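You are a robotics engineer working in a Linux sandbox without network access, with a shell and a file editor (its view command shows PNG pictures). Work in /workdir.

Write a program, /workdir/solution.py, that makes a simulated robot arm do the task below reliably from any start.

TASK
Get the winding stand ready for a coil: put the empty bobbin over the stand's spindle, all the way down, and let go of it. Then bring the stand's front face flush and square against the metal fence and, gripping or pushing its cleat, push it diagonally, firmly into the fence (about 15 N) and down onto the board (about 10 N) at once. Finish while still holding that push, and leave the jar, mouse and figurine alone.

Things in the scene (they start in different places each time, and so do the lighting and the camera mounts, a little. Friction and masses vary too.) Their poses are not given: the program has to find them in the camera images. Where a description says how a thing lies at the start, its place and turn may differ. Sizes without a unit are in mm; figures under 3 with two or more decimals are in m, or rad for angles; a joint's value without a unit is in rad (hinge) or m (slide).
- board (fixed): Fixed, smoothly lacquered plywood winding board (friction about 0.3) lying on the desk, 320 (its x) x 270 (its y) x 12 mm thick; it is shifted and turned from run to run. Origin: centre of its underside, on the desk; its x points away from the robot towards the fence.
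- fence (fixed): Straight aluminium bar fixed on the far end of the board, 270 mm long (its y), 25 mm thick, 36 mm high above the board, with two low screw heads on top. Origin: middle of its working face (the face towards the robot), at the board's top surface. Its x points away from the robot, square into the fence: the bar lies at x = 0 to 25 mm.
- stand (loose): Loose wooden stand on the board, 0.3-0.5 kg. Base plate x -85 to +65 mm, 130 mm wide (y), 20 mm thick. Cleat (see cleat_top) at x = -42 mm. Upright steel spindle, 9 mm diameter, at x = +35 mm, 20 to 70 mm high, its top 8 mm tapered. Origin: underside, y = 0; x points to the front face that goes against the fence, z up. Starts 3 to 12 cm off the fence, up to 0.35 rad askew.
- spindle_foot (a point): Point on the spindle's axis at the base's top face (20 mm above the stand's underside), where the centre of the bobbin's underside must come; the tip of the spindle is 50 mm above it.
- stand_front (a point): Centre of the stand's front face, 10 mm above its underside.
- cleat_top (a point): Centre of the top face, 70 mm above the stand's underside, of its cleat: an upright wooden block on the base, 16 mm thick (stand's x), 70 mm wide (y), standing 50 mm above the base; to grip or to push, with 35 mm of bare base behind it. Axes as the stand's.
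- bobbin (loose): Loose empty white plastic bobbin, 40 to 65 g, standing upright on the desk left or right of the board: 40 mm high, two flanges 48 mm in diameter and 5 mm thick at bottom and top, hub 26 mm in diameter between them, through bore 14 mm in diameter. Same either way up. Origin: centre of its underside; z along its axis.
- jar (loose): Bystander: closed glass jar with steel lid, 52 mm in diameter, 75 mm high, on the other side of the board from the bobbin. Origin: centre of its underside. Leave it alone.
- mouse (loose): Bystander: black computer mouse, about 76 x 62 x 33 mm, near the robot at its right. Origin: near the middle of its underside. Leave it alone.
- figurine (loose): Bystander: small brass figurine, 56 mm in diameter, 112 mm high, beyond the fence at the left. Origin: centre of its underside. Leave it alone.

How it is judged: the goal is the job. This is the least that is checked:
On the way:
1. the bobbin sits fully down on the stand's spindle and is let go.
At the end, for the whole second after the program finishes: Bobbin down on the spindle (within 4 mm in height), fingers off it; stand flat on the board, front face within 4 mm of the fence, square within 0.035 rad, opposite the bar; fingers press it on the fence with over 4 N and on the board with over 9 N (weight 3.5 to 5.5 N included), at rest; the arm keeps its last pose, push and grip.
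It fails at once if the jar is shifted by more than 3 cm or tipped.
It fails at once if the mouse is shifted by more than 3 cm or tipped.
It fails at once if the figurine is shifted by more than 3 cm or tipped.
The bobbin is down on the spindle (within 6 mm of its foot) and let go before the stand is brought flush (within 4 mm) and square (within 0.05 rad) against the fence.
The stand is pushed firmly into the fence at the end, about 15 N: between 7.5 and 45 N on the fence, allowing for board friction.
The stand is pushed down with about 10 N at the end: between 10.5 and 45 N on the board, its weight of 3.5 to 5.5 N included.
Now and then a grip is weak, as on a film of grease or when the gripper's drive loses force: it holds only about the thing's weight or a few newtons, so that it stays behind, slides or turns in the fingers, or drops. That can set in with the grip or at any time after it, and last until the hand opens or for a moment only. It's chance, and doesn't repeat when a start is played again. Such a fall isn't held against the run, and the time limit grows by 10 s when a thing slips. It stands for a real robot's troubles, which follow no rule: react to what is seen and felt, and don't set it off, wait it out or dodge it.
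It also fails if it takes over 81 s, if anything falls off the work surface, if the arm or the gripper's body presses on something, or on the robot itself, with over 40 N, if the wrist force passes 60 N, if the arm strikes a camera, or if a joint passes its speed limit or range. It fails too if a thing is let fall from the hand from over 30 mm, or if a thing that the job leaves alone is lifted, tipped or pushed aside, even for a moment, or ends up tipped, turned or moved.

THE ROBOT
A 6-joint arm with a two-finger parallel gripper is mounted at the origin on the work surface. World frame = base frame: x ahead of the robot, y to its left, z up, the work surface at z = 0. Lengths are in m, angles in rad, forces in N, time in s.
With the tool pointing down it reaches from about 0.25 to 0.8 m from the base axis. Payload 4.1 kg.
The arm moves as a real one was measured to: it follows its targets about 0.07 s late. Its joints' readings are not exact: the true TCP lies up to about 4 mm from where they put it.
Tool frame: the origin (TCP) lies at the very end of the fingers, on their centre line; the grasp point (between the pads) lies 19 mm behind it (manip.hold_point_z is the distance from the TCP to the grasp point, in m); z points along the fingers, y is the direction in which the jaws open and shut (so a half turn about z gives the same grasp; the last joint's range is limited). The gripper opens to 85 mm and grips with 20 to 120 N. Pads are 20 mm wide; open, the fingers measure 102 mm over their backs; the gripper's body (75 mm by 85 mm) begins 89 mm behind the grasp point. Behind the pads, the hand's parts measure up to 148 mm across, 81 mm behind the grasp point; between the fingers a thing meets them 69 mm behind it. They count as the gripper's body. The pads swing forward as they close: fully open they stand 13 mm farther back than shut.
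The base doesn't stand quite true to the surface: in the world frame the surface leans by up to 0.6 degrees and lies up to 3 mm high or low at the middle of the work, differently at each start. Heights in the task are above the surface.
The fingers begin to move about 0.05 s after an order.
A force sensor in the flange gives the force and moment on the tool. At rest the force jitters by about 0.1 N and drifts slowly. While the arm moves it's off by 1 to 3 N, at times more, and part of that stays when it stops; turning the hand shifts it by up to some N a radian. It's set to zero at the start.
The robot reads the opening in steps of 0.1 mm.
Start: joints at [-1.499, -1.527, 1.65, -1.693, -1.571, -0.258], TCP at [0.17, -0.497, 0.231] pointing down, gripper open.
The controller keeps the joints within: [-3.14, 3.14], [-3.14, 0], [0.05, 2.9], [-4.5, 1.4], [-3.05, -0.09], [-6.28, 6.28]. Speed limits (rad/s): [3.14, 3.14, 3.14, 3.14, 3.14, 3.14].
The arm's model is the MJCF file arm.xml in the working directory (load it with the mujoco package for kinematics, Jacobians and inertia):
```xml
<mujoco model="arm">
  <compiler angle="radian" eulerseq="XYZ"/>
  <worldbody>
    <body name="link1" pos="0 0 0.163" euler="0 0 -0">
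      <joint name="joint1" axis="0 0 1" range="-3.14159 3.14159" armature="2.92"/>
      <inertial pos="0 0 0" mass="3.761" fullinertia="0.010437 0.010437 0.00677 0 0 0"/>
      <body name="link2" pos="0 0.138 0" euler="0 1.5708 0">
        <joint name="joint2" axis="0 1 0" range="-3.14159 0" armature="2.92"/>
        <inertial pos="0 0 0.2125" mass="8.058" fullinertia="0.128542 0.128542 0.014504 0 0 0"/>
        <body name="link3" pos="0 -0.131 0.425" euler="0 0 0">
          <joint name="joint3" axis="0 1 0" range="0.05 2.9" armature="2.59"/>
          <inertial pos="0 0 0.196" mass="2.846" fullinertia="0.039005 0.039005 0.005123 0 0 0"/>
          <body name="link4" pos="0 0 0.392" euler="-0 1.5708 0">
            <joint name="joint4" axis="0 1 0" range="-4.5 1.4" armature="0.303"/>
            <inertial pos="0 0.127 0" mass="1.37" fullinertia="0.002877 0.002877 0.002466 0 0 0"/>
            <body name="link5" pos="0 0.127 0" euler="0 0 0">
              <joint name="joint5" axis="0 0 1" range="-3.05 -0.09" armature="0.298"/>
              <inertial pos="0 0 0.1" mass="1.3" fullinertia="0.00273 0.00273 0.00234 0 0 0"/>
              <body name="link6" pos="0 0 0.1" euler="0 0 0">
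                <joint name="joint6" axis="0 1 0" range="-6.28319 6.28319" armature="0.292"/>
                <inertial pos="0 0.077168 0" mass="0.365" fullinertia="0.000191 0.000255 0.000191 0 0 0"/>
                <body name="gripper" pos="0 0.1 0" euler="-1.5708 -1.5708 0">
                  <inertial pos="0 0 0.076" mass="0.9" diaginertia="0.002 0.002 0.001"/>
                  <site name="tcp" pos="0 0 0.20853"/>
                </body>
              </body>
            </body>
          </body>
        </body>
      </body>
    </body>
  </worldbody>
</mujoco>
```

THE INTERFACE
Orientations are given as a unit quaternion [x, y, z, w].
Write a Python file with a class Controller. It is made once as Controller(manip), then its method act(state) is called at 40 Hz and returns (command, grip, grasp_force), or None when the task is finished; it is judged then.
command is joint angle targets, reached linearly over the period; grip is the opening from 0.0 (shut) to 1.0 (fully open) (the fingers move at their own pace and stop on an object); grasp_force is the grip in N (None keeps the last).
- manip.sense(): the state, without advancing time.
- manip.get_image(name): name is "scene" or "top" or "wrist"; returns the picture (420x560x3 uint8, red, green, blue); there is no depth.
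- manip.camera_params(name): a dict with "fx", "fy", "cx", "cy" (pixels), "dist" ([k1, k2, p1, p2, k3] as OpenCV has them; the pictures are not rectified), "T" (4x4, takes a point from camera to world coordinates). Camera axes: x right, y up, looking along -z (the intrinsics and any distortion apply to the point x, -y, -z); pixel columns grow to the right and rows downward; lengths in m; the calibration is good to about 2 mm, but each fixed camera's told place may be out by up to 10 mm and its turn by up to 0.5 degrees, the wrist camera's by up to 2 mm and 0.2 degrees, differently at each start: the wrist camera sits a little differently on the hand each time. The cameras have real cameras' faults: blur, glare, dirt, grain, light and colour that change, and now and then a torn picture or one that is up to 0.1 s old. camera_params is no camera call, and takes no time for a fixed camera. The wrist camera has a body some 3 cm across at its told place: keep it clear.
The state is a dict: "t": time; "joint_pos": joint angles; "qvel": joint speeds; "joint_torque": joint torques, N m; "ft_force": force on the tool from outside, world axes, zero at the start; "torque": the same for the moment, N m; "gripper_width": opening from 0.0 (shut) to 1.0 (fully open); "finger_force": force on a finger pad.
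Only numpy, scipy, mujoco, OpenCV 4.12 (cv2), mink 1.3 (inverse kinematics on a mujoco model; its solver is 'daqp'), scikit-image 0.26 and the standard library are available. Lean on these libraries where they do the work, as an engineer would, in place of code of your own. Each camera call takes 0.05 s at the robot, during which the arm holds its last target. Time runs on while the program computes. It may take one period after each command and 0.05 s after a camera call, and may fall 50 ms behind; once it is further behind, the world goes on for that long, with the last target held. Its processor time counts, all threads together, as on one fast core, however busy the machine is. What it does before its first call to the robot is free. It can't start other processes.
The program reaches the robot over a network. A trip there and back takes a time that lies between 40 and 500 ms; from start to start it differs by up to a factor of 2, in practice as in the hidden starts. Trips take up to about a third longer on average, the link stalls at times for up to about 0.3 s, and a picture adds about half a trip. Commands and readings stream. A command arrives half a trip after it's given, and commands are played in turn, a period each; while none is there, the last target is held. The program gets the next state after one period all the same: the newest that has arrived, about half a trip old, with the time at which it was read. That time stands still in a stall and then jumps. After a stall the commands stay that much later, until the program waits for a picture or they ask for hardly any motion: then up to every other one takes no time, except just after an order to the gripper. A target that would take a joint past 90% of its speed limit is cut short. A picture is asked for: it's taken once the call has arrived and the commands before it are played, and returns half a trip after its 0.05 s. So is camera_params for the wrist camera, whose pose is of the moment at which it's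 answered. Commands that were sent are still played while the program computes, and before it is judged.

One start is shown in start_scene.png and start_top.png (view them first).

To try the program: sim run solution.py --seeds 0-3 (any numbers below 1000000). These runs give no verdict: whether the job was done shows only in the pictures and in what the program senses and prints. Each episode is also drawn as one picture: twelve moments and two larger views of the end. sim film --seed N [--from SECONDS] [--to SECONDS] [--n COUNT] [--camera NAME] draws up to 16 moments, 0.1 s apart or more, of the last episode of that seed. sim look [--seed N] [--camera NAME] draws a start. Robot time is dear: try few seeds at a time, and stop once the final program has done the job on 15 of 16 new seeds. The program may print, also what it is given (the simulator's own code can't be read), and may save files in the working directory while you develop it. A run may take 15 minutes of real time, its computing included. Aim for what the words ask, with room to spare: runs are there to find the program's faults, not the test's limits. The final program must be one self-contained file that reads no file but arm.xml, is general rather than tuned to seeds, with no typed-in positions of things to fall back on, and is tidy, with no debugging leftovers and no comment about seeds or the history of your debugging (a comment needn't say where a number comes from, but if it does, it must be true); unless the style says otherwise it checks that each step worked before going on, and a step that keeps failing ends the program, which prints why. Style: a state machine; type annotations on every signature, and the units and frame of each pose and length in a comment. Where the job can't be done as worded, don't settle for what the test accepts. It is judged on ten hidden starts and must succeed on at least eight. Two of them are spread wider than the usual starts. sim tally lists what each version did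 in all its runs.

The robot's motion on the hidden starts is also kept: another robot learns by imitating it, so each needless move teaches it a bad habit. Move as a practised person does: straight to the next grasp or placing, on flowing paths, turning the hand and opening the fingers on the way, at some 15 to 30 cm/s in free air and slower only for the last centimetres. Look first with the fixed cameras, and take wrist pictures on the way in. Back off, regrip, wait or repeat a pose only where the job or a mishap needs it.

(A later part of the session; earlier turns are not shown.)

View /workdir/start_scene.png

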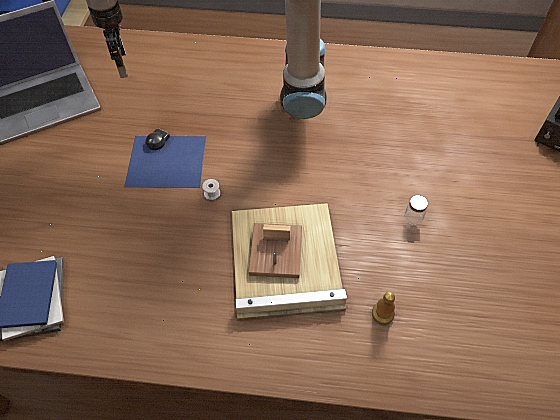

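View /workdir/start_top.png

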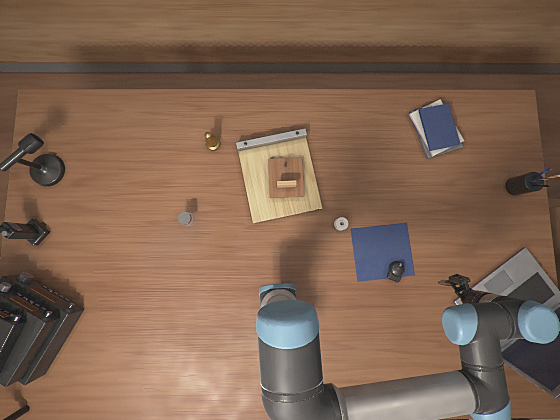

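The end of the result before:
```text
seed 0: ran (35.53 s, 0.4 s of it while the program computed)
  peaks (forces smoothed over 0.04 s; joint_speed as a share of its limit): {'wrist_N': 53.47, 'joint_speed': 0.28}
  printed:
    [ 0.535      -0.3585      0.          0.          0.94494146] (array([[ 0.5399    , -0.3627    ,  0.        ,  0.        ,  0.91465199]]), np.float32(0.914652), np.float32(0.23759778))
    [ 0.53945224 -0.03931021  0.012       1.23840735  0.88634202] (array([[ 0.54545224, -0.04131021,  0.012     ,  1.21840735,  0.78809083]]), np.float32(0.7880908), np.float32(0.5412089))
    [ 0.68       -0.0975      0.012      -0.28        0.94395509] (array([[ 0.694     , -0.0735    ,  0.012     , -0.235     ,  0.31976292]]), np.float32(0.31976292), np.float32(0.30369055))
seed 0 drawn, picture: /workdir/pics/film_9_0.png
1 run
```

View /workdir/pics/film_9_0.png

```bash
cd /workdir; python -c "import matplotlib" ; cat > dev/show.py <<'E'
import pickle,sys,cv2,numpy as np
np.set_printoptions(precision=2,suppress=True,linewidth=200)
log,pics=pickle.load(open(sys.argv[1],'rb'))
ims=[p[1][...,::-1].copy() for p in pics]
while len(ims)%3: ims.append(ims[0]*0)
cv2.imwrite('pics/w.png',np.vstack([np.hstack(ims[i:i+3]) for i in range(0,len(ims),3)]))
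for i,(tag,st,p,T) in enumerate(log):
    if i%8==0: print(tag,'%.2f'%st['t'],p[:3]*1e3,'%.3f'%p[3],(T[:3,3]-p[:3])*1e3,st['ft_force'],st['torque'],'%.1f %.1f'%(st['gripper_width']*85,st['finger_force']))
E
python dev/show.py data/p1_0.pkl
```

View /workdir/pics/w.png

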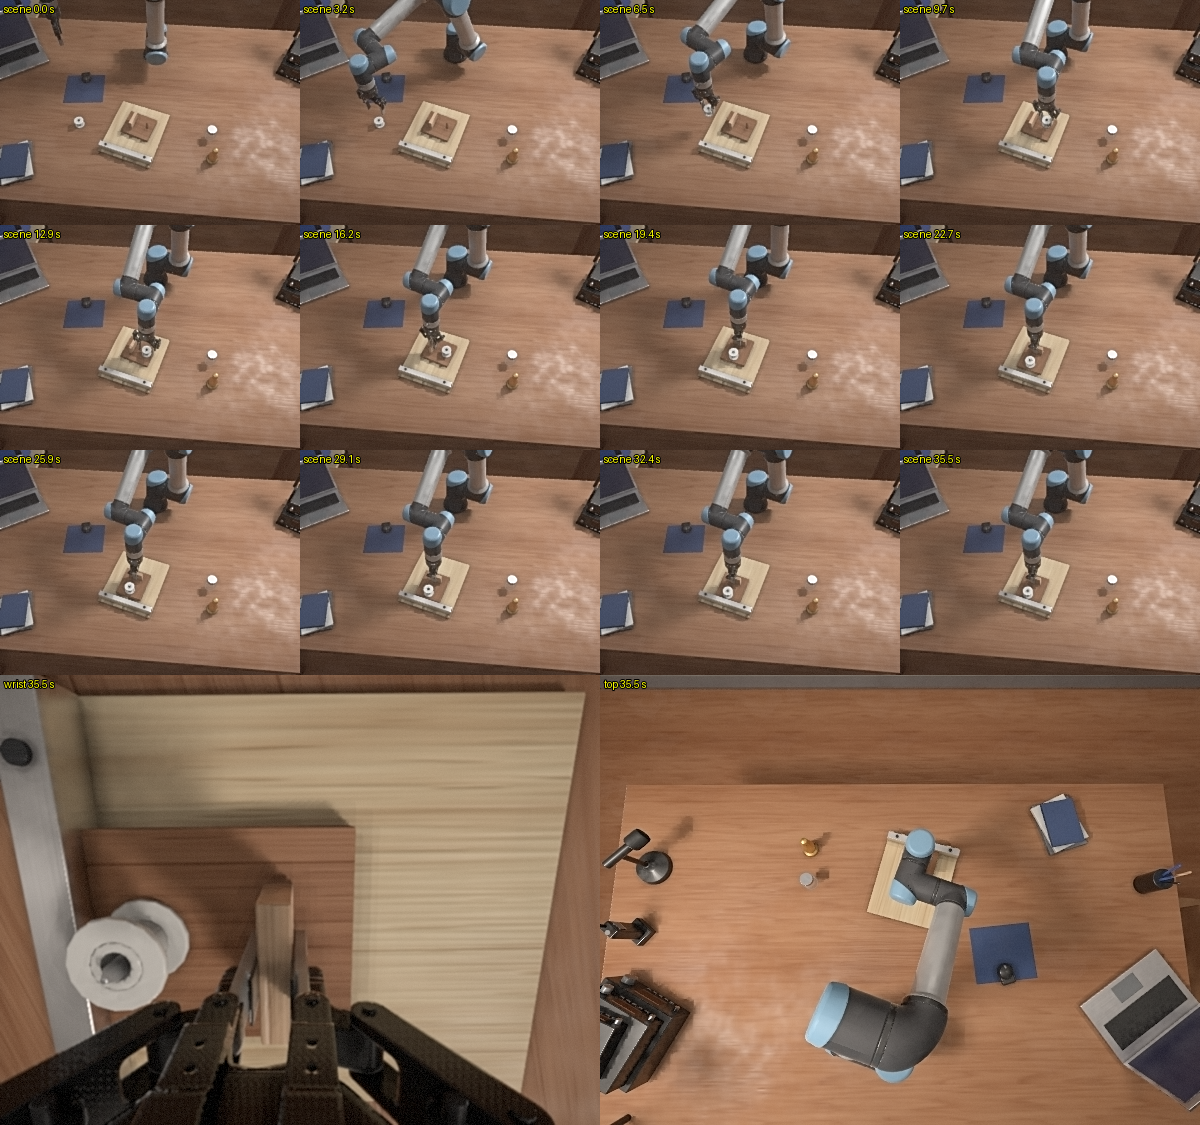

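```text
tob 0.00 [ 170.01 -496.69  231.14] -1.241 [0. 0. 0.] [0. 0. 0.] [-0. -0.  0.] 85.0 0.0
tob 1.07 [ 181.12 -492.48  230.17] -1.213 [-10.93  -4.15   0.96] [-0.32  0.15 -0.07] [-0.03  0.04  0.  ] 79.1 0.0
tob 1.27 [ 217.97 -478.53  226.62] -1.122 [-34.86 -13.25   3.34] [-1.77 -0.46  0.28] [-0.05  0.13  0.  ] 74.8 0.0
tob 1.48 [ 262.97 -461.49  221.51] -1.010 [-41.93 -15.96   4.8 ] [-1.34  0.28  0.02] [-0.01  0.05  0.  ] 74.8 0.0
tob 1.68 [ 307.87 -444.49  215.35] -0.898 [-41.75 -15.89   5.77] [-2.27 -0.4  -0.  ] [0.   0.07 0.02] 74.8 0.0
tob 1.88 [ 352.61 -427.55  207.8 ] -0.786 [-41.59 -15.82   7.1 ] [-2.39  0.   -0.  ] [0.01 0.08 0.02] 74.8 0.0
tob 2.08 [ 397.07 -410.72  198.37] -0.676 [-41.33 -15.73   8.87] [-3.23 -0.21 -0.29] [-0.    0.11  0.02] 74.8 0.0
tob 2.27 [ 441.   -394.09  186.11] -0.566 [-40.84 -15.53  11.5 ] [-3.36  0.48  0.52] [-0.02  0.13  0.02] 74.8 0.0
tob 2.48 [ 483.67 -377.93  169.05] -0.460 [-39.62 -15.08  16.08] [-5.16 -0.4  -0.31] [-0.03  0.14  0.03] 74.8 0.0
tob 2.67 [ 521.24 -363.71  142.07] -0.367 [-34.69 -13.27  25.53] [-4.71 -0.5  -0.17] [-0.02  0.14  0.03] 74.8 0.0
tob 2.88 [ 534.65 -358.63  114.64] -0.333 [-11.71  -4.49  25.19] [-4.13 -1.56 -0.14] [0.01 0.03 0.03] 74.8 0.0
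tob 3.08 [ 535.  -358.5  110. ] -0.332 [-0.39  0.15  3.66] [-4.96 -0.88 -0.68] [-0.03  0.13  0.03] 74.8 0.0
tob 3.26 [ 535.  -358.5  110. ] -0.332 [-0.03  0.05 -0.16] [-5.49 -1.4   0.09] [-0.05  0.18  0.03] 74.8 0.0
pick 3.67 [ 535.71 -359.11  102.4 ] -0.332 [-0.7   0.61  7.59] [-5.67 -1.2   0.06] [-0.06  0.18  0.04] 74.8 0.0
pick 3.88 [ 537.91 -360.99   74.2 ] -0.332 [-1.92  1.64 27.58] [-5.17 -1.24  1.11] [-0.04  0.2   0.04] 74.8 0.0
pick 4.08 [ 539.38 -362.26   44.27] -0.332 [-1.33  1.12 27.91] [-5.36 -2.32  0.16] [-0.05  0.17  0.04] 74.8 0.0
pick 4.28 [ 539.89 -362.69   18.66] -0.332 [-0.48  0.38 24.77] [-5.24 -1.58  0.74] [-0.03  0.18  0.05] 74.8 0.0
pick 4.48 [ 539.9 -362.7   15. ] -0.332 [-0.21  0.2   2.87] [-5.71 -1.   -1.  ] [-0.05  0.18  0.04] 74.8 0.0
pick 4.68 [ 539.9 -362.7   15. ] -0.332 [-0.04  0.03 -0.12] [-6.11 -1.73  0.5 ] [-0.06  0.18  0.04] 65.2 0.0
pick 4.88 [ 539.9 -362.7   15. ] -0.332 [ 0.22 -0.21  0.39] [-5.47 -1.77  3.64] [-0.03  0.13  0.04] 46.6 26.4
pick 5.08 [ 539.9 -362.7   15. ] -0.332 [ 0.22 -0.23  0.42] [-5.43 -1.66  3.84] [-0.02  0.12  0.04] 46.6 26.3
carry 5.28 [ 539.9  -362.7    15.13] -0.332 [ 0.22 -0.2   0.25] [-5.57 -1.67  3.68] [-0.02  0.12  0.05] 46.6 26.3
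carry 5.47 [ 539.85 -361.38   29.75] -0.332 [  0.11  -1.4  -14.21] [-5.8  -1.48 -0.93] [-0.04  0.19  0.03] 46.6 26.0
carry 5.68 [ 539.23 -343.35   69.33] -0.332 [  0.32 -17.26 -37.55] [-4.99 -1.74 -0.97] [-0.14  0.18  0.03] 46.6 26.0
carry 5.88 [ 537.84 -303.31  101.73] -0.332 [  1.27 -37.71 -29.94] [-5.45 -3.44  0.85] [-0.17  0.17  0.04] 46.6 26.0
carry 6.08 [ 536.18 -255.42  121.61] -0.332 [  1.65 -44.74 -18.19] [-5.56 -0.87 -0.88] [-0.08  0.18  0.04] 46.6 26.0
carry 6.28 [ 534.43 -205.01  134.1 ] -0.332 [  1.72 -46.94 -11.43] [-7.19 -1.88 -0.38] [-0.05  0.19  0.04] 46.6 26.0
carry 6.47 [ 532.64 -153.66  141.99] -0.332 [  1.79 -49.9   -7.64] [-6.3  -1.29 -0.08] [-0.05  0.17  0.04] 46.6 26.0
carry 6.68 [ 530.85 -101.92  146.75] -0.332 [  1.73 -48.1   -4.38] [-3.98 -1.98 -0.07] [-0.05  0.19  0.04] 46.6 26.0
carry 6.88 [529.04 -50.02 149.23] -0.332 [  1.72 -48.23  -2.28] [-4.85 -1.71  0.8 ] [-0.05  0.17  0.04] 46.6 26.0
carry 7.08 [527.62  -9.12 149.96] -0.332 [  1.35 -37.37  -0.64] [-5.2  -1.23 -0.39] [-0.    0.18  0.04] 46.6 26.0
carry 7.28 [527.24   1.93 150.  ] -0.332 [ 0.32 -9.55 -0.02] [-5.27 -0.62 -0.79] [0.1  0.18 0.03] 46.6 26.0
carry 7.48 [527.24   1.93 150.  ] -0.332 [-0.04  0.1  -0.02] [-5.22 -1.44 -0.9 ] [-0.04  0.17  0.02] 46.6 26.0
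thread 7.88 [529.81   1.05 148.25] -0.332 [-2.59  0.88  1.71] [-5.25 -1.44 -1.3 ] [-0.04  0.15  0.04] 46.6 26.0
thread 8.08 [549.48  -5.7  130.01] -0.332 [-19.     6.56  17.89] [-6.05 -0.69  0.14] [0.01 0.27 0.04] 46.6 26.0
thread 8.29 [557.49  -8.45 110.94] -0.332 [-6.81  2.34 17.35] [-4.17 -1.63 -0.86] [-0.09  0.05  0.04] 46.6 26.0
thread 8.49 [557.53  -8.46 110.  ] -0.332 [-0.32  0.03  0.49] [-5.23 -1.46 -1.21] [-0.03  0.15  0.03] 46.6 26.0
thread 8.88 [557.53  -8.46 109.92] -0.332 [-0.04  0.    0.03] [-5.63 -1.41 -0.73] [-0.04  0.17  0.04] 46.6 26.0
thread 9.09 [557.53  -8.46 105.12] -0.332 [ 0.01 -0.01  4.58] [-5.96 -1.32 -0.02] [-0.02  0.17  0.03] 46.6 26.0
thread 9.29 [557.53  -8.46  99.12] -0.332 [-0.01  0.02  5.57] [-5.12 -1.56 -0.68] [-0.04  0.16  0.03] 46.6 26.0
thread 9.45 [557.53  -8.46  93.12] -0.332 [-0.04  0.02  6.77] [-5.65 -1.39 -0.41] [-0.03  0.18  0.04] 46.6 26.0
thread 9.68 [557.53  -8.46  87.12] -0.332 [ 0.03 -0.    7.53] [-5.38 -1.86 -0.17] [-0.05  0.17  0.03] 46.6 26.0
thread 9.88 [557.53  -8.46  81.12] -0.332 [-0.12  0.07  7.48] [-6.44 -1.36 -0.38] [0.12 0.41 0.03] 46.6 26.0
thread 10.09 [557.53  -8.46  75.12] -0.332 [-0.11  0.09  7.25] [-6.31 -0.75  0.08] [0.13 0.4  0.04] 46.6 26.0
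thread 10.28 [557.53  -8.46  69.12] -0.332 [-0.12  0.08  7.48] [-6.12 -1.05 -0.37] [0.1  0.4  0.04] 46.6 26.0
thread 10.47 [557.53  -8.46  63.12] -0.332 [-0.13  0.09  7.73] [-6.02 -0.92 -0.05] [0.13 0.41 0.04] 46.6 26.0
thread 10.69 [557.53  -8.46  57.12] -0.332 [-0.12  0.08  7.24] [-5.9  -0.96  0.38] [0.11 0.39 0.03] 46.6 26.0
thread 10.88 [557.53  -8.46  54.96] -0.332 [-0.11  0.09  3.9 ] [-6.5  -0.99 -0.06] [0.13 0.4  0.04] 46.6 26.0
thread 11.09 [557.53  -8.46  53.61] -0.332 [-0.15  0.06  1.2 ] [-6.24 -0.83 -0.39] [0.09 0.38 0.04] 46.6 26.0
thread 11.29 [557.53  -8.46  52.01] -0.332 [-0.12  0.08  1.46] [-6.8  -1.17 -0.77] [0.11 0.4  0.05] 46.6 26.0
thread 11.49 [557.53  -8.46  50.41] -0.332 [-0.14  0.08  1.45] [-6.72 -0.85 -0.59] [0.1  0.4  0.03] 46.6 26.0
thread 11.69 [557.53  -8.46  48.81] -0.332 [-0.12  0.07  1.46] [-6.78 -1.    0.06] [0.12 0.41 0.03] 46.6 26.0
thread 11.88 [557.53  -8.46  48.01] -0.332 [0.12 0.01 1.13] [-9.72 -0.79 10.52] [0.35 1.3  0.02] 46.6 26.9
thread 12.08 [557.53  -8.46  48.01] -0.332 [ 0.5  -0.04  1.02] [-10.82  -0.6   16.1 ] [0.48 1.66 0.01] 46.6 27.3
thread 12.28 [557.53  -8.46  48.01] -0.332 [ 0.5  -0.05  1.02] [-10.51  -0.62  15.63] [0.47 1.65 0.01] 46.6 27.3
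rel 12.49 [557.53  -8.46  48.01] -0.332 [ 0.49 -0.04  0.97] [-5.66 -0.08  1.4 ] [0.2  0.25 0.03] 48.1 7.1
rel 12.69 [557.53  -8.46  48.01] -0.332 [0.01 0.01 0.04] [-5.49 -1.33 -0.07] [-0.03  0.16  0.04] 68.0 0.0
rel 12.89 [557.53  -8.47  48.99] -0.333 [ 0.    0.   -0.98] [-5.45 -1.35  0.04] [-0.04  0.17  0.03] 68.0 0.0
rel 13.09 [556.66 -10.82  70.45] -0.339 [  0.7    2.37 -21.11] [-5.34 -0.93 -0.95] [-0.02  0.17  0.03] 68.0 0.0
rel 13.29 [547.49 -35.78 108.51] -0.349 [  8.75  24.54 -37.05] [-5.19 -0.6  -1.79] [0.06 0.14 0.03] 68.0 0.0
rel 13.49 [534.44 -71.26 119.6 ] -0.352 [ 12.9   34.23 -10.59] [-6.45 -0.27  0.68] [0.03 0.17 0.04] 68.0 0.0
rel 13.69 [530.96 -80.73 120.  ] -0.352 [ 3.51  9.05 -0.24] [-5.41 -1.33  0.43] [-0.15  0.21  0.05] 68.0 0.0
rel 13.88 [530.96 -80.73 120.  ] -0.352 [ 0.02 -0.07  0.02] [-5.42 -1.25 -0.34] [-0.05  0.18  0.04] 67.4 0.0
cleat 14.30 [530.96 -80.73 116.77] -0.352 [ 0.   -0.01  3.23] [-5.41 -0.68  0.16] [-0.01  0.17  0.04] 42.5 0.0
cleat 14.50 [530.96 -80.73  95.08] -0.352 [ 0.21 -0.06 19.87] [-5.37 -0.61  1.47] [-0.03  0.17  0.03] 42.5 0.0
cleat 14.70 [530.96 -80.73  71.08] -0.352 [ 0.04 -0.01 21.37] [-5.4  -1.43 -0.09] [-0.04  0.17  0.03] 42.5 0.0
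cleat 14.88 [530.96 -80.73  48.56] -0.352 [ 0.06 -0.02 22.81] [-5.85 -2.14 -0.46] [-0.03  0.15  0.02] 42.5 0.0
cleat 15.09 [530.96 -80.73  44.  ] -0.352 [-0.16  0.05  4.32] [-6.16 -0.74 -0.34] [-0.03  0.18  0.04] 42.5 0.0
cleat 15.28 [530.96 -80.73  44.  ] -0.352 [-0.08  0.02 -0.12] [-5.34 -1.33  0.16] [-0.04  0.17  0.03] 35.3 0.0
cleat 15.50 [530.96 -80.73  44.  ] -0.352 [0.13 0.03 0.13] [-5.28 -1.23  1.72] [0.21 0.13 0.  ] 14.8 31.7
cleat 15.70 [530.96 -80.73  44.  ] -0.352 [0.13 0.04 0.14] [-5.78 -1.    2.05] [0.21 0.14 0.  ] 14.8 31.7
cleat 15.90 [530.96 -80.73  44.  ] -0.352 [0.12 0.03 0.13] [-5.41 -1.08  1.83] [ 0.21  0.13 -0.01] 14.8 31.7
cleat 16.09 [530.96 -80.73  44.  ] -0.352 [0.13 0.04 0.14] [-5.62 -1.07  2.19] [ 0.21  0.13 -0.  ] 14.8 31.7
lift 16.48 [530.96 -80.73  49.48] -0.352 [ 0.12  0.05 -5.33] [-5.09 -1.37  1.19] [ 0.18  0.03 -0.01] 14.8 31.6
lift 16.68 [530.96 -80.73  52.  ] -0.352 [-0.45  0.15 -6.03] [-6.4  -0.99 -5.79] [-0.17  0.27  0.04] 14.8 30.9
lift 16.89 [530.96 -80.73  52.  ] -0.352 [-0.24  0.07 -0.3 ] [-5.15 -1.57 -5.09] [-0.19  0.21  0.02] 14.8 30.9
lift 17.09 [530.96 -80.73  52.  ] -0.352 [-0.31  0.09 -0.38] [-5.37 -1.53 -4.78] [-0.2   0.22  0.04] 14.8 30.9
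turn 17.29 [530.49 -80.02  52.  ] -0.386 [ 0.14 -0.61 -0.39] [-5.39 -2.   -4.96] [-0.2   0.22  0.03] 14.8 30.9
turn 17.49 [528.25 -76.61  52.  ] -0.545 [ 1.77 -3.1  -0.39] [-5.06 -1.52 -5.6 ] [-0.22  0.22  0.05] 14.8 30.9
turn 17.68 [525.8  -72.86  52.  ] -0.719 [ 2.05 -3.54 -0.39] [-5.37  0.01 -4.8 ] [-0.15  0.2   0.03] 14.8 30.9
turn 17.88 [523.35 -69.12  52.  ] -0.894 [ 2.05 -3.53 -0.39] [-3.    0.17 -5.02] [-0.11  0.18  0.02] 14.8 30.9
turn 18.08 [520.9  -65.38  52.  ] -1.068 [ 2.03 -3.54 -0.4 ] [-1.89  0.41 -5.11] [-0.09  0.17  0.01] 14.8 30.9
turn 18.29 [518.44 -61.63  52.  ] -1.243 [ 1.93 -3.34 -0.4 ] [-0.25 -0.14 -4.66] [-0.05  0.13  0.01] 14.8 30.9
turn 18.49 [515.99 -57.89  52.  ] -1.417 [ 1.93 -3.37 -0.4 ] [ 0.13  0.04 -4.76] [-0.03  0.12  0.  ] 14.8 30.9
turn 18.69 [513.54 -54.15  52.  ] -1.592 [ 1.92 -3.35 -0.41] [ 0.88 -0.26 -5.08] [-0.02  0.09  0.01] 14.8 30.9
turn 18.88 [511.1  -50.43  52.  ] -1.765 [ 2.   -3.47 -0.4 ] [ 2.82 -0.46 -4.61] [-0.01  0.03 -0.01] 14.8 30.9
turn 19.08 [509.91 -48.6   52.  ] -1.850 [ 0.78 -1.61 -0.4 ] [ 2.45 -1.47 -5.45] [-0.01  0.03  0.  ] 14.8 30.9
turn 19.28 [512.89 -49.45  52.  ] -1.851 [-3.35  0.98 -0.4 ] [ 2.95 -1.68 -4.97] [ 0.01  0.02 -0.  ] 14.8 30.9
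turn 19.48 [536.79 -56.32  52.  ] -1.851 [-23.64   6.87  -0.45] [ 1.6  -1.2  -5.32] [ 0.08  0.23 -0.  ] 14.8 30.9
turn 19.69 [552.81 -60.93  52.  ] -1.851 [-14.63   4.22  -0.33] [ 3.71 -2.24 -5.45] [-0.04 -0.1   0.  ] 14.8 30.9
turn 19.89 [553.14 -61.02  52.  ] -1.851 [-0.64  0.16 -0.47] [ 3.46 -1.78 -4.89] [-0.03 -0.1  -0.  ] 14.8 30.9
turn 20.30 [553.14 -61.02  52.  ] -1.851 [-0.37  0.13 -0.45] [ 3.04 -1.59 -4.48] [0.01 0.02 0.01] 14.8 30.9
turn 20.51 [553.14 -61.02  52.  ] -1.851 [-0.39  0.15 -0.46] [ 3.3  -1.37 -4.95] [ 0.01  0.   -0.01] 14.8 30.9
down 20.71 [553.14 -61.02  51.5 ] -1.851 [-0.37  0.12  0.03] [ 3.2  -1.17 -5.04] [ 0.01  0.01 -0.  ] 14.8 30.9
down 20.91 [553.14 -61.02  50.7 ] -1.851 [-0.37  0.14  0.3 ] [ 3.08 -1.46 -4.94] [0.02 0.02 0.  ] 14.8 30.9
down 21.10 [553.14 -61.02  49.9 ] -1.851 [-0.36  0.14  0.34] [ 3.   -1.39 -4.43] [0.01 0.01 0.  ] 14.8 30.9
down 21.30 [553.14 -61.02  49.1 ] -1.851 [-0.37  0.15  0.34] [ 3.12 -1.06 -4.74] [0.01 0.01 0.  ] 14.8 30.9
down 21.51 [553.14 -61.02  48.3 ] -1.851 [-0.38  0.12  0.29] [ 2.92 -1.14 -4.77] [ 0.02 -0.    0.01] 14.8 30.9
down 21.69 [553.14 -61.02  47.5 ] -1.851 [-0.36  0.14  0.38] [ 3.14 -1.3  -4.54] [0.01 0.   0.01] 14.8 30.9
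down 21.90 [553.14 -61.02  46.7 ] -1.851 [-0.37  0.13  0.33] [ 3.27 -1.3  -4.7 ] [0.01 0.   0.  ] 14.8 30.9
down 22.10 [553.14 -61.02  45.9 ] -1.851 [-0.38  0.13  0.33] [ 3.02 -1.55 -4.1 ] [-0.01  0.01 -0.  ] 14.8 30.9
down 22.15 [553.14 -61.02  45.1 ] -1.851 [-0.35  0.14  0.95] [ 2.75 -1.29 -4.28] [ 0.02 -0.01  0.02] 14.8 31.0
down 22.51 [553.14 -61.02  44.3 ] -1.851 [-0.21  0.09  1.15] [ 2.64 -1.22 -2.28] [ 0.04 -0.04  0.01] 14.8 31.2
down 22.70 [553.14 -61.02  43.5 ] -1.851 [-0.05  0.07  1.38] [ 1.89 -1.3   0.14] [ 0.2  -0.1   0.05] 14.8 31.3
down 22.90 [553.14 -61.02  42.7 ] -1.851 [0.07 0.02 1.58] [ 1.23 -1.52  2.99] [ 0.26 -0.02  0.07] 14.8 31.3
holdd 23.11 [553.14 -61.02  42.4 ] -1.851 [ 0.47 -0.06  1.7 ] [-1.42 -0.37 14.7 ] [0.61 0.92 0.02] 14.8 33.0
holdd 23.31 [553.14 -61.02  42.4 ] -1.851 [ 0.81 -0.19  1.58] [-4.06  0.93 24.54] [ 0.85  1.77 -0.  ] 14.8 34.3
holdd 23.51 [553.14 -61.02  42.4 ] -1.851 [ 0.87 -0.2   1.59] [-3.71  0.48 24.08] [ 0.84  1.74 -0.  ] 14.8 34.3
holdd 23.70 [553.14 -61.02  42.4 ] -1.851 [ 0.87 -0.2   1.59] [-3.66  0.46 24.32] [ 0.83  1.73 -0.  ] 14.8 34.3
holdd 23.91 [553.14 -61.02  42.4 ] -1.851 [ 0.87 -0.2   1.6 ] [-3.5   0.35 24.07] [ 0.83  1.73 -0.02] 14.8 34.3
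holdd 24.06 [553.14 -61.02  42.4 ] -1.851 [ 0.87 -0.2   1.59] [-3.86  0.42 23.82] [0.82 1.74 0.  ] 14.8 34.3
holdd 24.31 [553.14 -61.02  42.4 ] -1.851 [ 0.88 -0.2   1.6 ] [-4.09  0.45 23.73] [ 0.82  1.73 -0.01] 14.8 34.3
push 24.51 [553.14 -61.02  42.4 ] -1.851 [ 0.87 -0.21  1.6 ] [-3.79  0.21 24.07] [ 0.81  1.73 -0.  ] 14.8 34.3
push 24.71 [553.87 -61.2   42.4 ] -1.851 [ 0.16 -0.02  1.59] [-4.88  0.54 24.57] [ 0.89  2.   -0.01] 14.8 34.3
push 24.90 [554.84 -61.43  42.4 ] -1.851 [-0.07  0.    1.59] [-4.03  0.2  23.79] [0.75 1.78 0.01] 14.8 34.3
push 25.11 [555.82 -61.66  42.4 ] -1.851 [-0.06 -0.03  1.59] [-4.09  0.04 23.1 ] [0.71 1.77 0.  ] 14.8 34.3
push 25.31 [556.79 -61.89  42.4 ] -1.851 [-0.05 -0.04  1.59] [-3.96 -0.07 23.95] [0.69 1.77 0.  ] 14.8 34.3
push 25.51 [557.76 -62.13  42.4 ] -1.851 [-0.04 -0.04  1.6 ] [-3.83 -0.3  23.76] [ 0.67  1.76 -0.  ] 14.8 34.3
push 25.70 [558.73 -62.36  42.4 ] -1.851 [-0.1  -0.04  1.58] [-4.2  -0.3  23.95] [ 0.67  1.76 -0.02] 14.8 34.3
push 25.89 [559.71 -62.59  42.4 ] -1.851 [-0.13 -0.04  1.6 ] [-4.    0.2  23.61] [ 0.68  1.74 -0.01] 14.8 34.3
push 26.11 [560.68 -62.83  42.4 ] -1.851 [-0.06 -0.05  1.59] [-3.65 -0.33 24.04] [ 0.68  1.73 -0.  ] 14.8 34.3
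push 26.31 [561.65 -63.06  42.4 ] -1.851 [-0.05 -0.03  1.61] [-3.9  -0.43 22.95] [ 0.67  1.75 -0.01] 14.8 34.3
push 26.51 [562.62 -63.29  42.4 ] -1.851 [-0.06 -0.04  1.59] [-4.05 -0.27 23.22] [ 0.67  1.73 -0.01] 14.8 34.3
push 26.71 [563.6  -63.52  42.4 ] -1.851 [-0.06 -0.04  1.59] [-3.99 -0.36 22.63] [ 0.66  1.73 -0.  ] 14.8 34.2
push 26.91 [564.57 -63.76  42.4 ] -1.851 [-0.06 -0.04  1.6 ] [-4.11 -0.13 22.65] [ 0.65  1.72 -0.01] 14.8 34.2
push 26.92 [565.54 -63.99  42.4 ] -1.851 [-1.    0.18  1.59] [-4.01 -0.36 22.78] [ 0.66  1.72 -0.02] 14.8 34.2
push 27.31 [566.51 -64.22  42.4 ] -1.851 [-1.04  0.21  1.59] [-3.87 -0.42 22.47] [ 0.67  1.73 -0.01] 14.8 34.2
push 27.51 [567.49 -64.46  42.4 ] -1.851 [-1.05  0.22  1.58] [-3.31  0.4  23.23] [ 0.67  1.72 -0.01] 14.8 34.2
push 27.70 [568.46 -64.69  42.4 ] -1.851 [-1.09  0.2   1.6 ] [-3.84 -0.32 22.68] [ 0.67  1.71 -0.02] 14.8 34.2
push 27.89 [569.43 -64.92  42.4 ] -1.851 [-1.13  0.2   1.59] [-3.98 -0.25 22.78] [0.67 1.71 0.  ] 14.8 34.2
push 28.11 [570.4  -65.15  42.4 ] -1.851 [-1.05  0.21  1.6 ] [-4.07 -0.14 22.43] [ 0.67  1.71 -0.  ] 14.8 34.2
push 28.29 [571.38 -65.39  42.4 ] -1.851 [-1.13  0.21  1.59] [-4.02  0.23 22.88] [ 0.67  1.7  -0.02] 14.8 34.2
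push 28.42 [572.35 -65.62  42.4 ] -1.851 [-1.49  0.32  1.6 ] [-4.34  0.21 23.1 ] [ 0.66  1.68 -0.01] 14.8 34.2
push 28.70 [573.32 -65.85  42.4 ] -1.851 [-1.07  0.21  1.62] [-3.53 -0.12 22.54] [ 0.68  1.65 -0.  ] 14.8 34.2
push 28.91 [574.29 -66.09  42.4 ] -1.851 [-1.25  0.26  1.6 ] [-3.82  0.19 22.5 ] [ 0.67  1.66 -0.01] 14.8 34.2
push 29.11 [575.27 -66.32  42.4 ] -1.851 [-1.26  0.25  1.59] [-3.86 -0.3  22.64] [ 0.65  1.66 -0.01] 14.8 34.1
push 29.31 [576.24 -66.55  42.4 ] -1.851 [-1.26  0.25  1.6 ] [-3.86 -0.02 22.56] [ 0.66  1.64 -0.01] 14.8 34.1
push 29.51 [577.21 -66.78  42.4 ] -1.851 [-1.26  0.24  1.59] [-4.    0.19 22.01] [ 0.65  1.65 -0.  ] 14.8 34.1
push 29.70 [578.18 -67.02  42.4 ] -1.851 [-1.31  0.25  1.59] [-3.43 -0.18 21.46] [ 0.65  1.63 -0.01] 14.8 34.1
push 29.90 [579.16 -67.25  42.4 ] -1.851 [-1.31  0.24  1.59] [-3.75  0.31 21.69] [ 0.67  1.63 -0.01] 14.8 34.1
push 30.11 [580.13 -67.48  42.4 ] -1.851 [-1.26  0.26  1.59] [-3.72 -0.45 21.9 ] [ 0.65  1.63 -0.  ] 14.8 34.0
push 30.15 [581.1  -67.72  42.4 ] -1.851 [-2.01  0.43  1.61] [-3.88 -0.32 22.26] [0.66 1.61 0.  ] 14.8 34.0
push 30.50 [582.07 -67.95  42.4 ] -1.851 [-1.3   0.26  1.6 ] [-3.2  -0.02 21.85] [ 0.64  1.6  -0.01] 14.8 34.0
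push 30.71 [583.05 -68.18  42.4 ] -1.851 [-1.26  0.27  1.6 ] [-3.58 -0.02 21.78] [ 0.65  1.58 -0.  ] 14.8 34.0
push 30.91 [584.02 -68.41  42.4 ] -1.851 [-1.26  0.26  1.61] [-3.81 -0.2  22.24] [ 0.64  1.6  -0.01] 14.8 34.0
push 31.10 [584.99 -68.65  42.4 ] -1.851 [-1.31  0.26  1.6 ] [-4.22 -0.05 23.08] [ 0.67  1.78 -0.01] 14.8 34.1
holdp 31.31 [585.48 -68.76  42.4 ] -1.851 [-1.43  0.18  1.58] [-15.01   0.91  29.78] [0.94 4.75 0.22] 14.8 34.4
holdp 31.51 [585.48 -68.76  42.4 ] -1.851 [-1.06 -0.03  1.56] [-25.68   1.93  36.67] [1.18 7.46 0.38] 14.8 35.6
holdp 31.70 [585.48 -68.76  42.4 ] -1.851 [-0.95 -0.08  1.56] [-31.66   2.77  40.18] [1.46 9.11 0.39] 14.8 36.5
holdp 31.82 [585.48 -68.76  42.4 ] -1.851 [-0.96 -0.08  1.56] [-31.43   2.69  40.28] [1.47 9.07 0.4 ] 14.8 36.5
holdp 32.10 [585.48 -68.76  42.4 ] -1.851 [-0.96 -0.07  1.57] [-31.59   2.59  39.82] [1.45 9.07 0.39] 14.8 36.5
holdp 32.29 [585.48 -68.76  42.4 ] -1.851 [-0.96 -0.07  1.56] [-31.6    2.65  40.  ] [1.45 9.07 0.39] 14.8 36.5
holdp 32.51 [585.48 -68.76  42.4 ] -1.851 [-0.95 -0.06  1.56] [-31.6    2.84  40.08] [1.44 9.07 0.39] 14.8 36.5
holdp 32.71 [585.48 -68.76  42.4 ] -1.851 [-0.95 -0.07  1.56] [-31.67   2.92  39.61] [1.45 9.07 0.39] 14.8 36.5
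holdp 32.91 [585.48 -68.76  42.4 ] -1.851 [-0.95 -0.08  1.56] [-31.67   2.73  39.94] [1.46 9.06 0.38] 14.8 36.5
holdp 33.10 [585.48 -68.76  42.4 ] -1.851 [-0.97 -0.07  1.55] [-31.68   2.69  40.45] [1.44 9.07 0.39] 14.8 36.5
holdp 33.31 [585.48 -68.76  42.4 ] -1.851 [-0.95 -0.08  1.57] [-31.51   2.78  40.  ] [1.45 9.06 0.39] 14.8 36.5
holdp 33.50 [585.48 -68.76  42.4 ] -1.851 [-0.96 -0.07  1.55] [-31.37   2.59  40.43] [1.45 9.06 0.4 ] 14.8 36.5
holdp 33.70 [585.48 -68.76  42.4 ] -1.851 [-0.96 -0.07  1.56] [-31.37   2.61  40.36] [1.43 9.07 0.4 ] 14.8 36.5
holdp 33.89 [585.48 -68.76  42.4 ] -1.851 [-0.94 -0.07  1.57] [-31.54   2.59  40.22] [1.44 9.07 0.41] 14.8 36.5
Traceback (most recent call last):
  File "<string>", line 1, in <module>
    import matplotlib
ModuleNotFoundError: No module named 'matplotlib'
```

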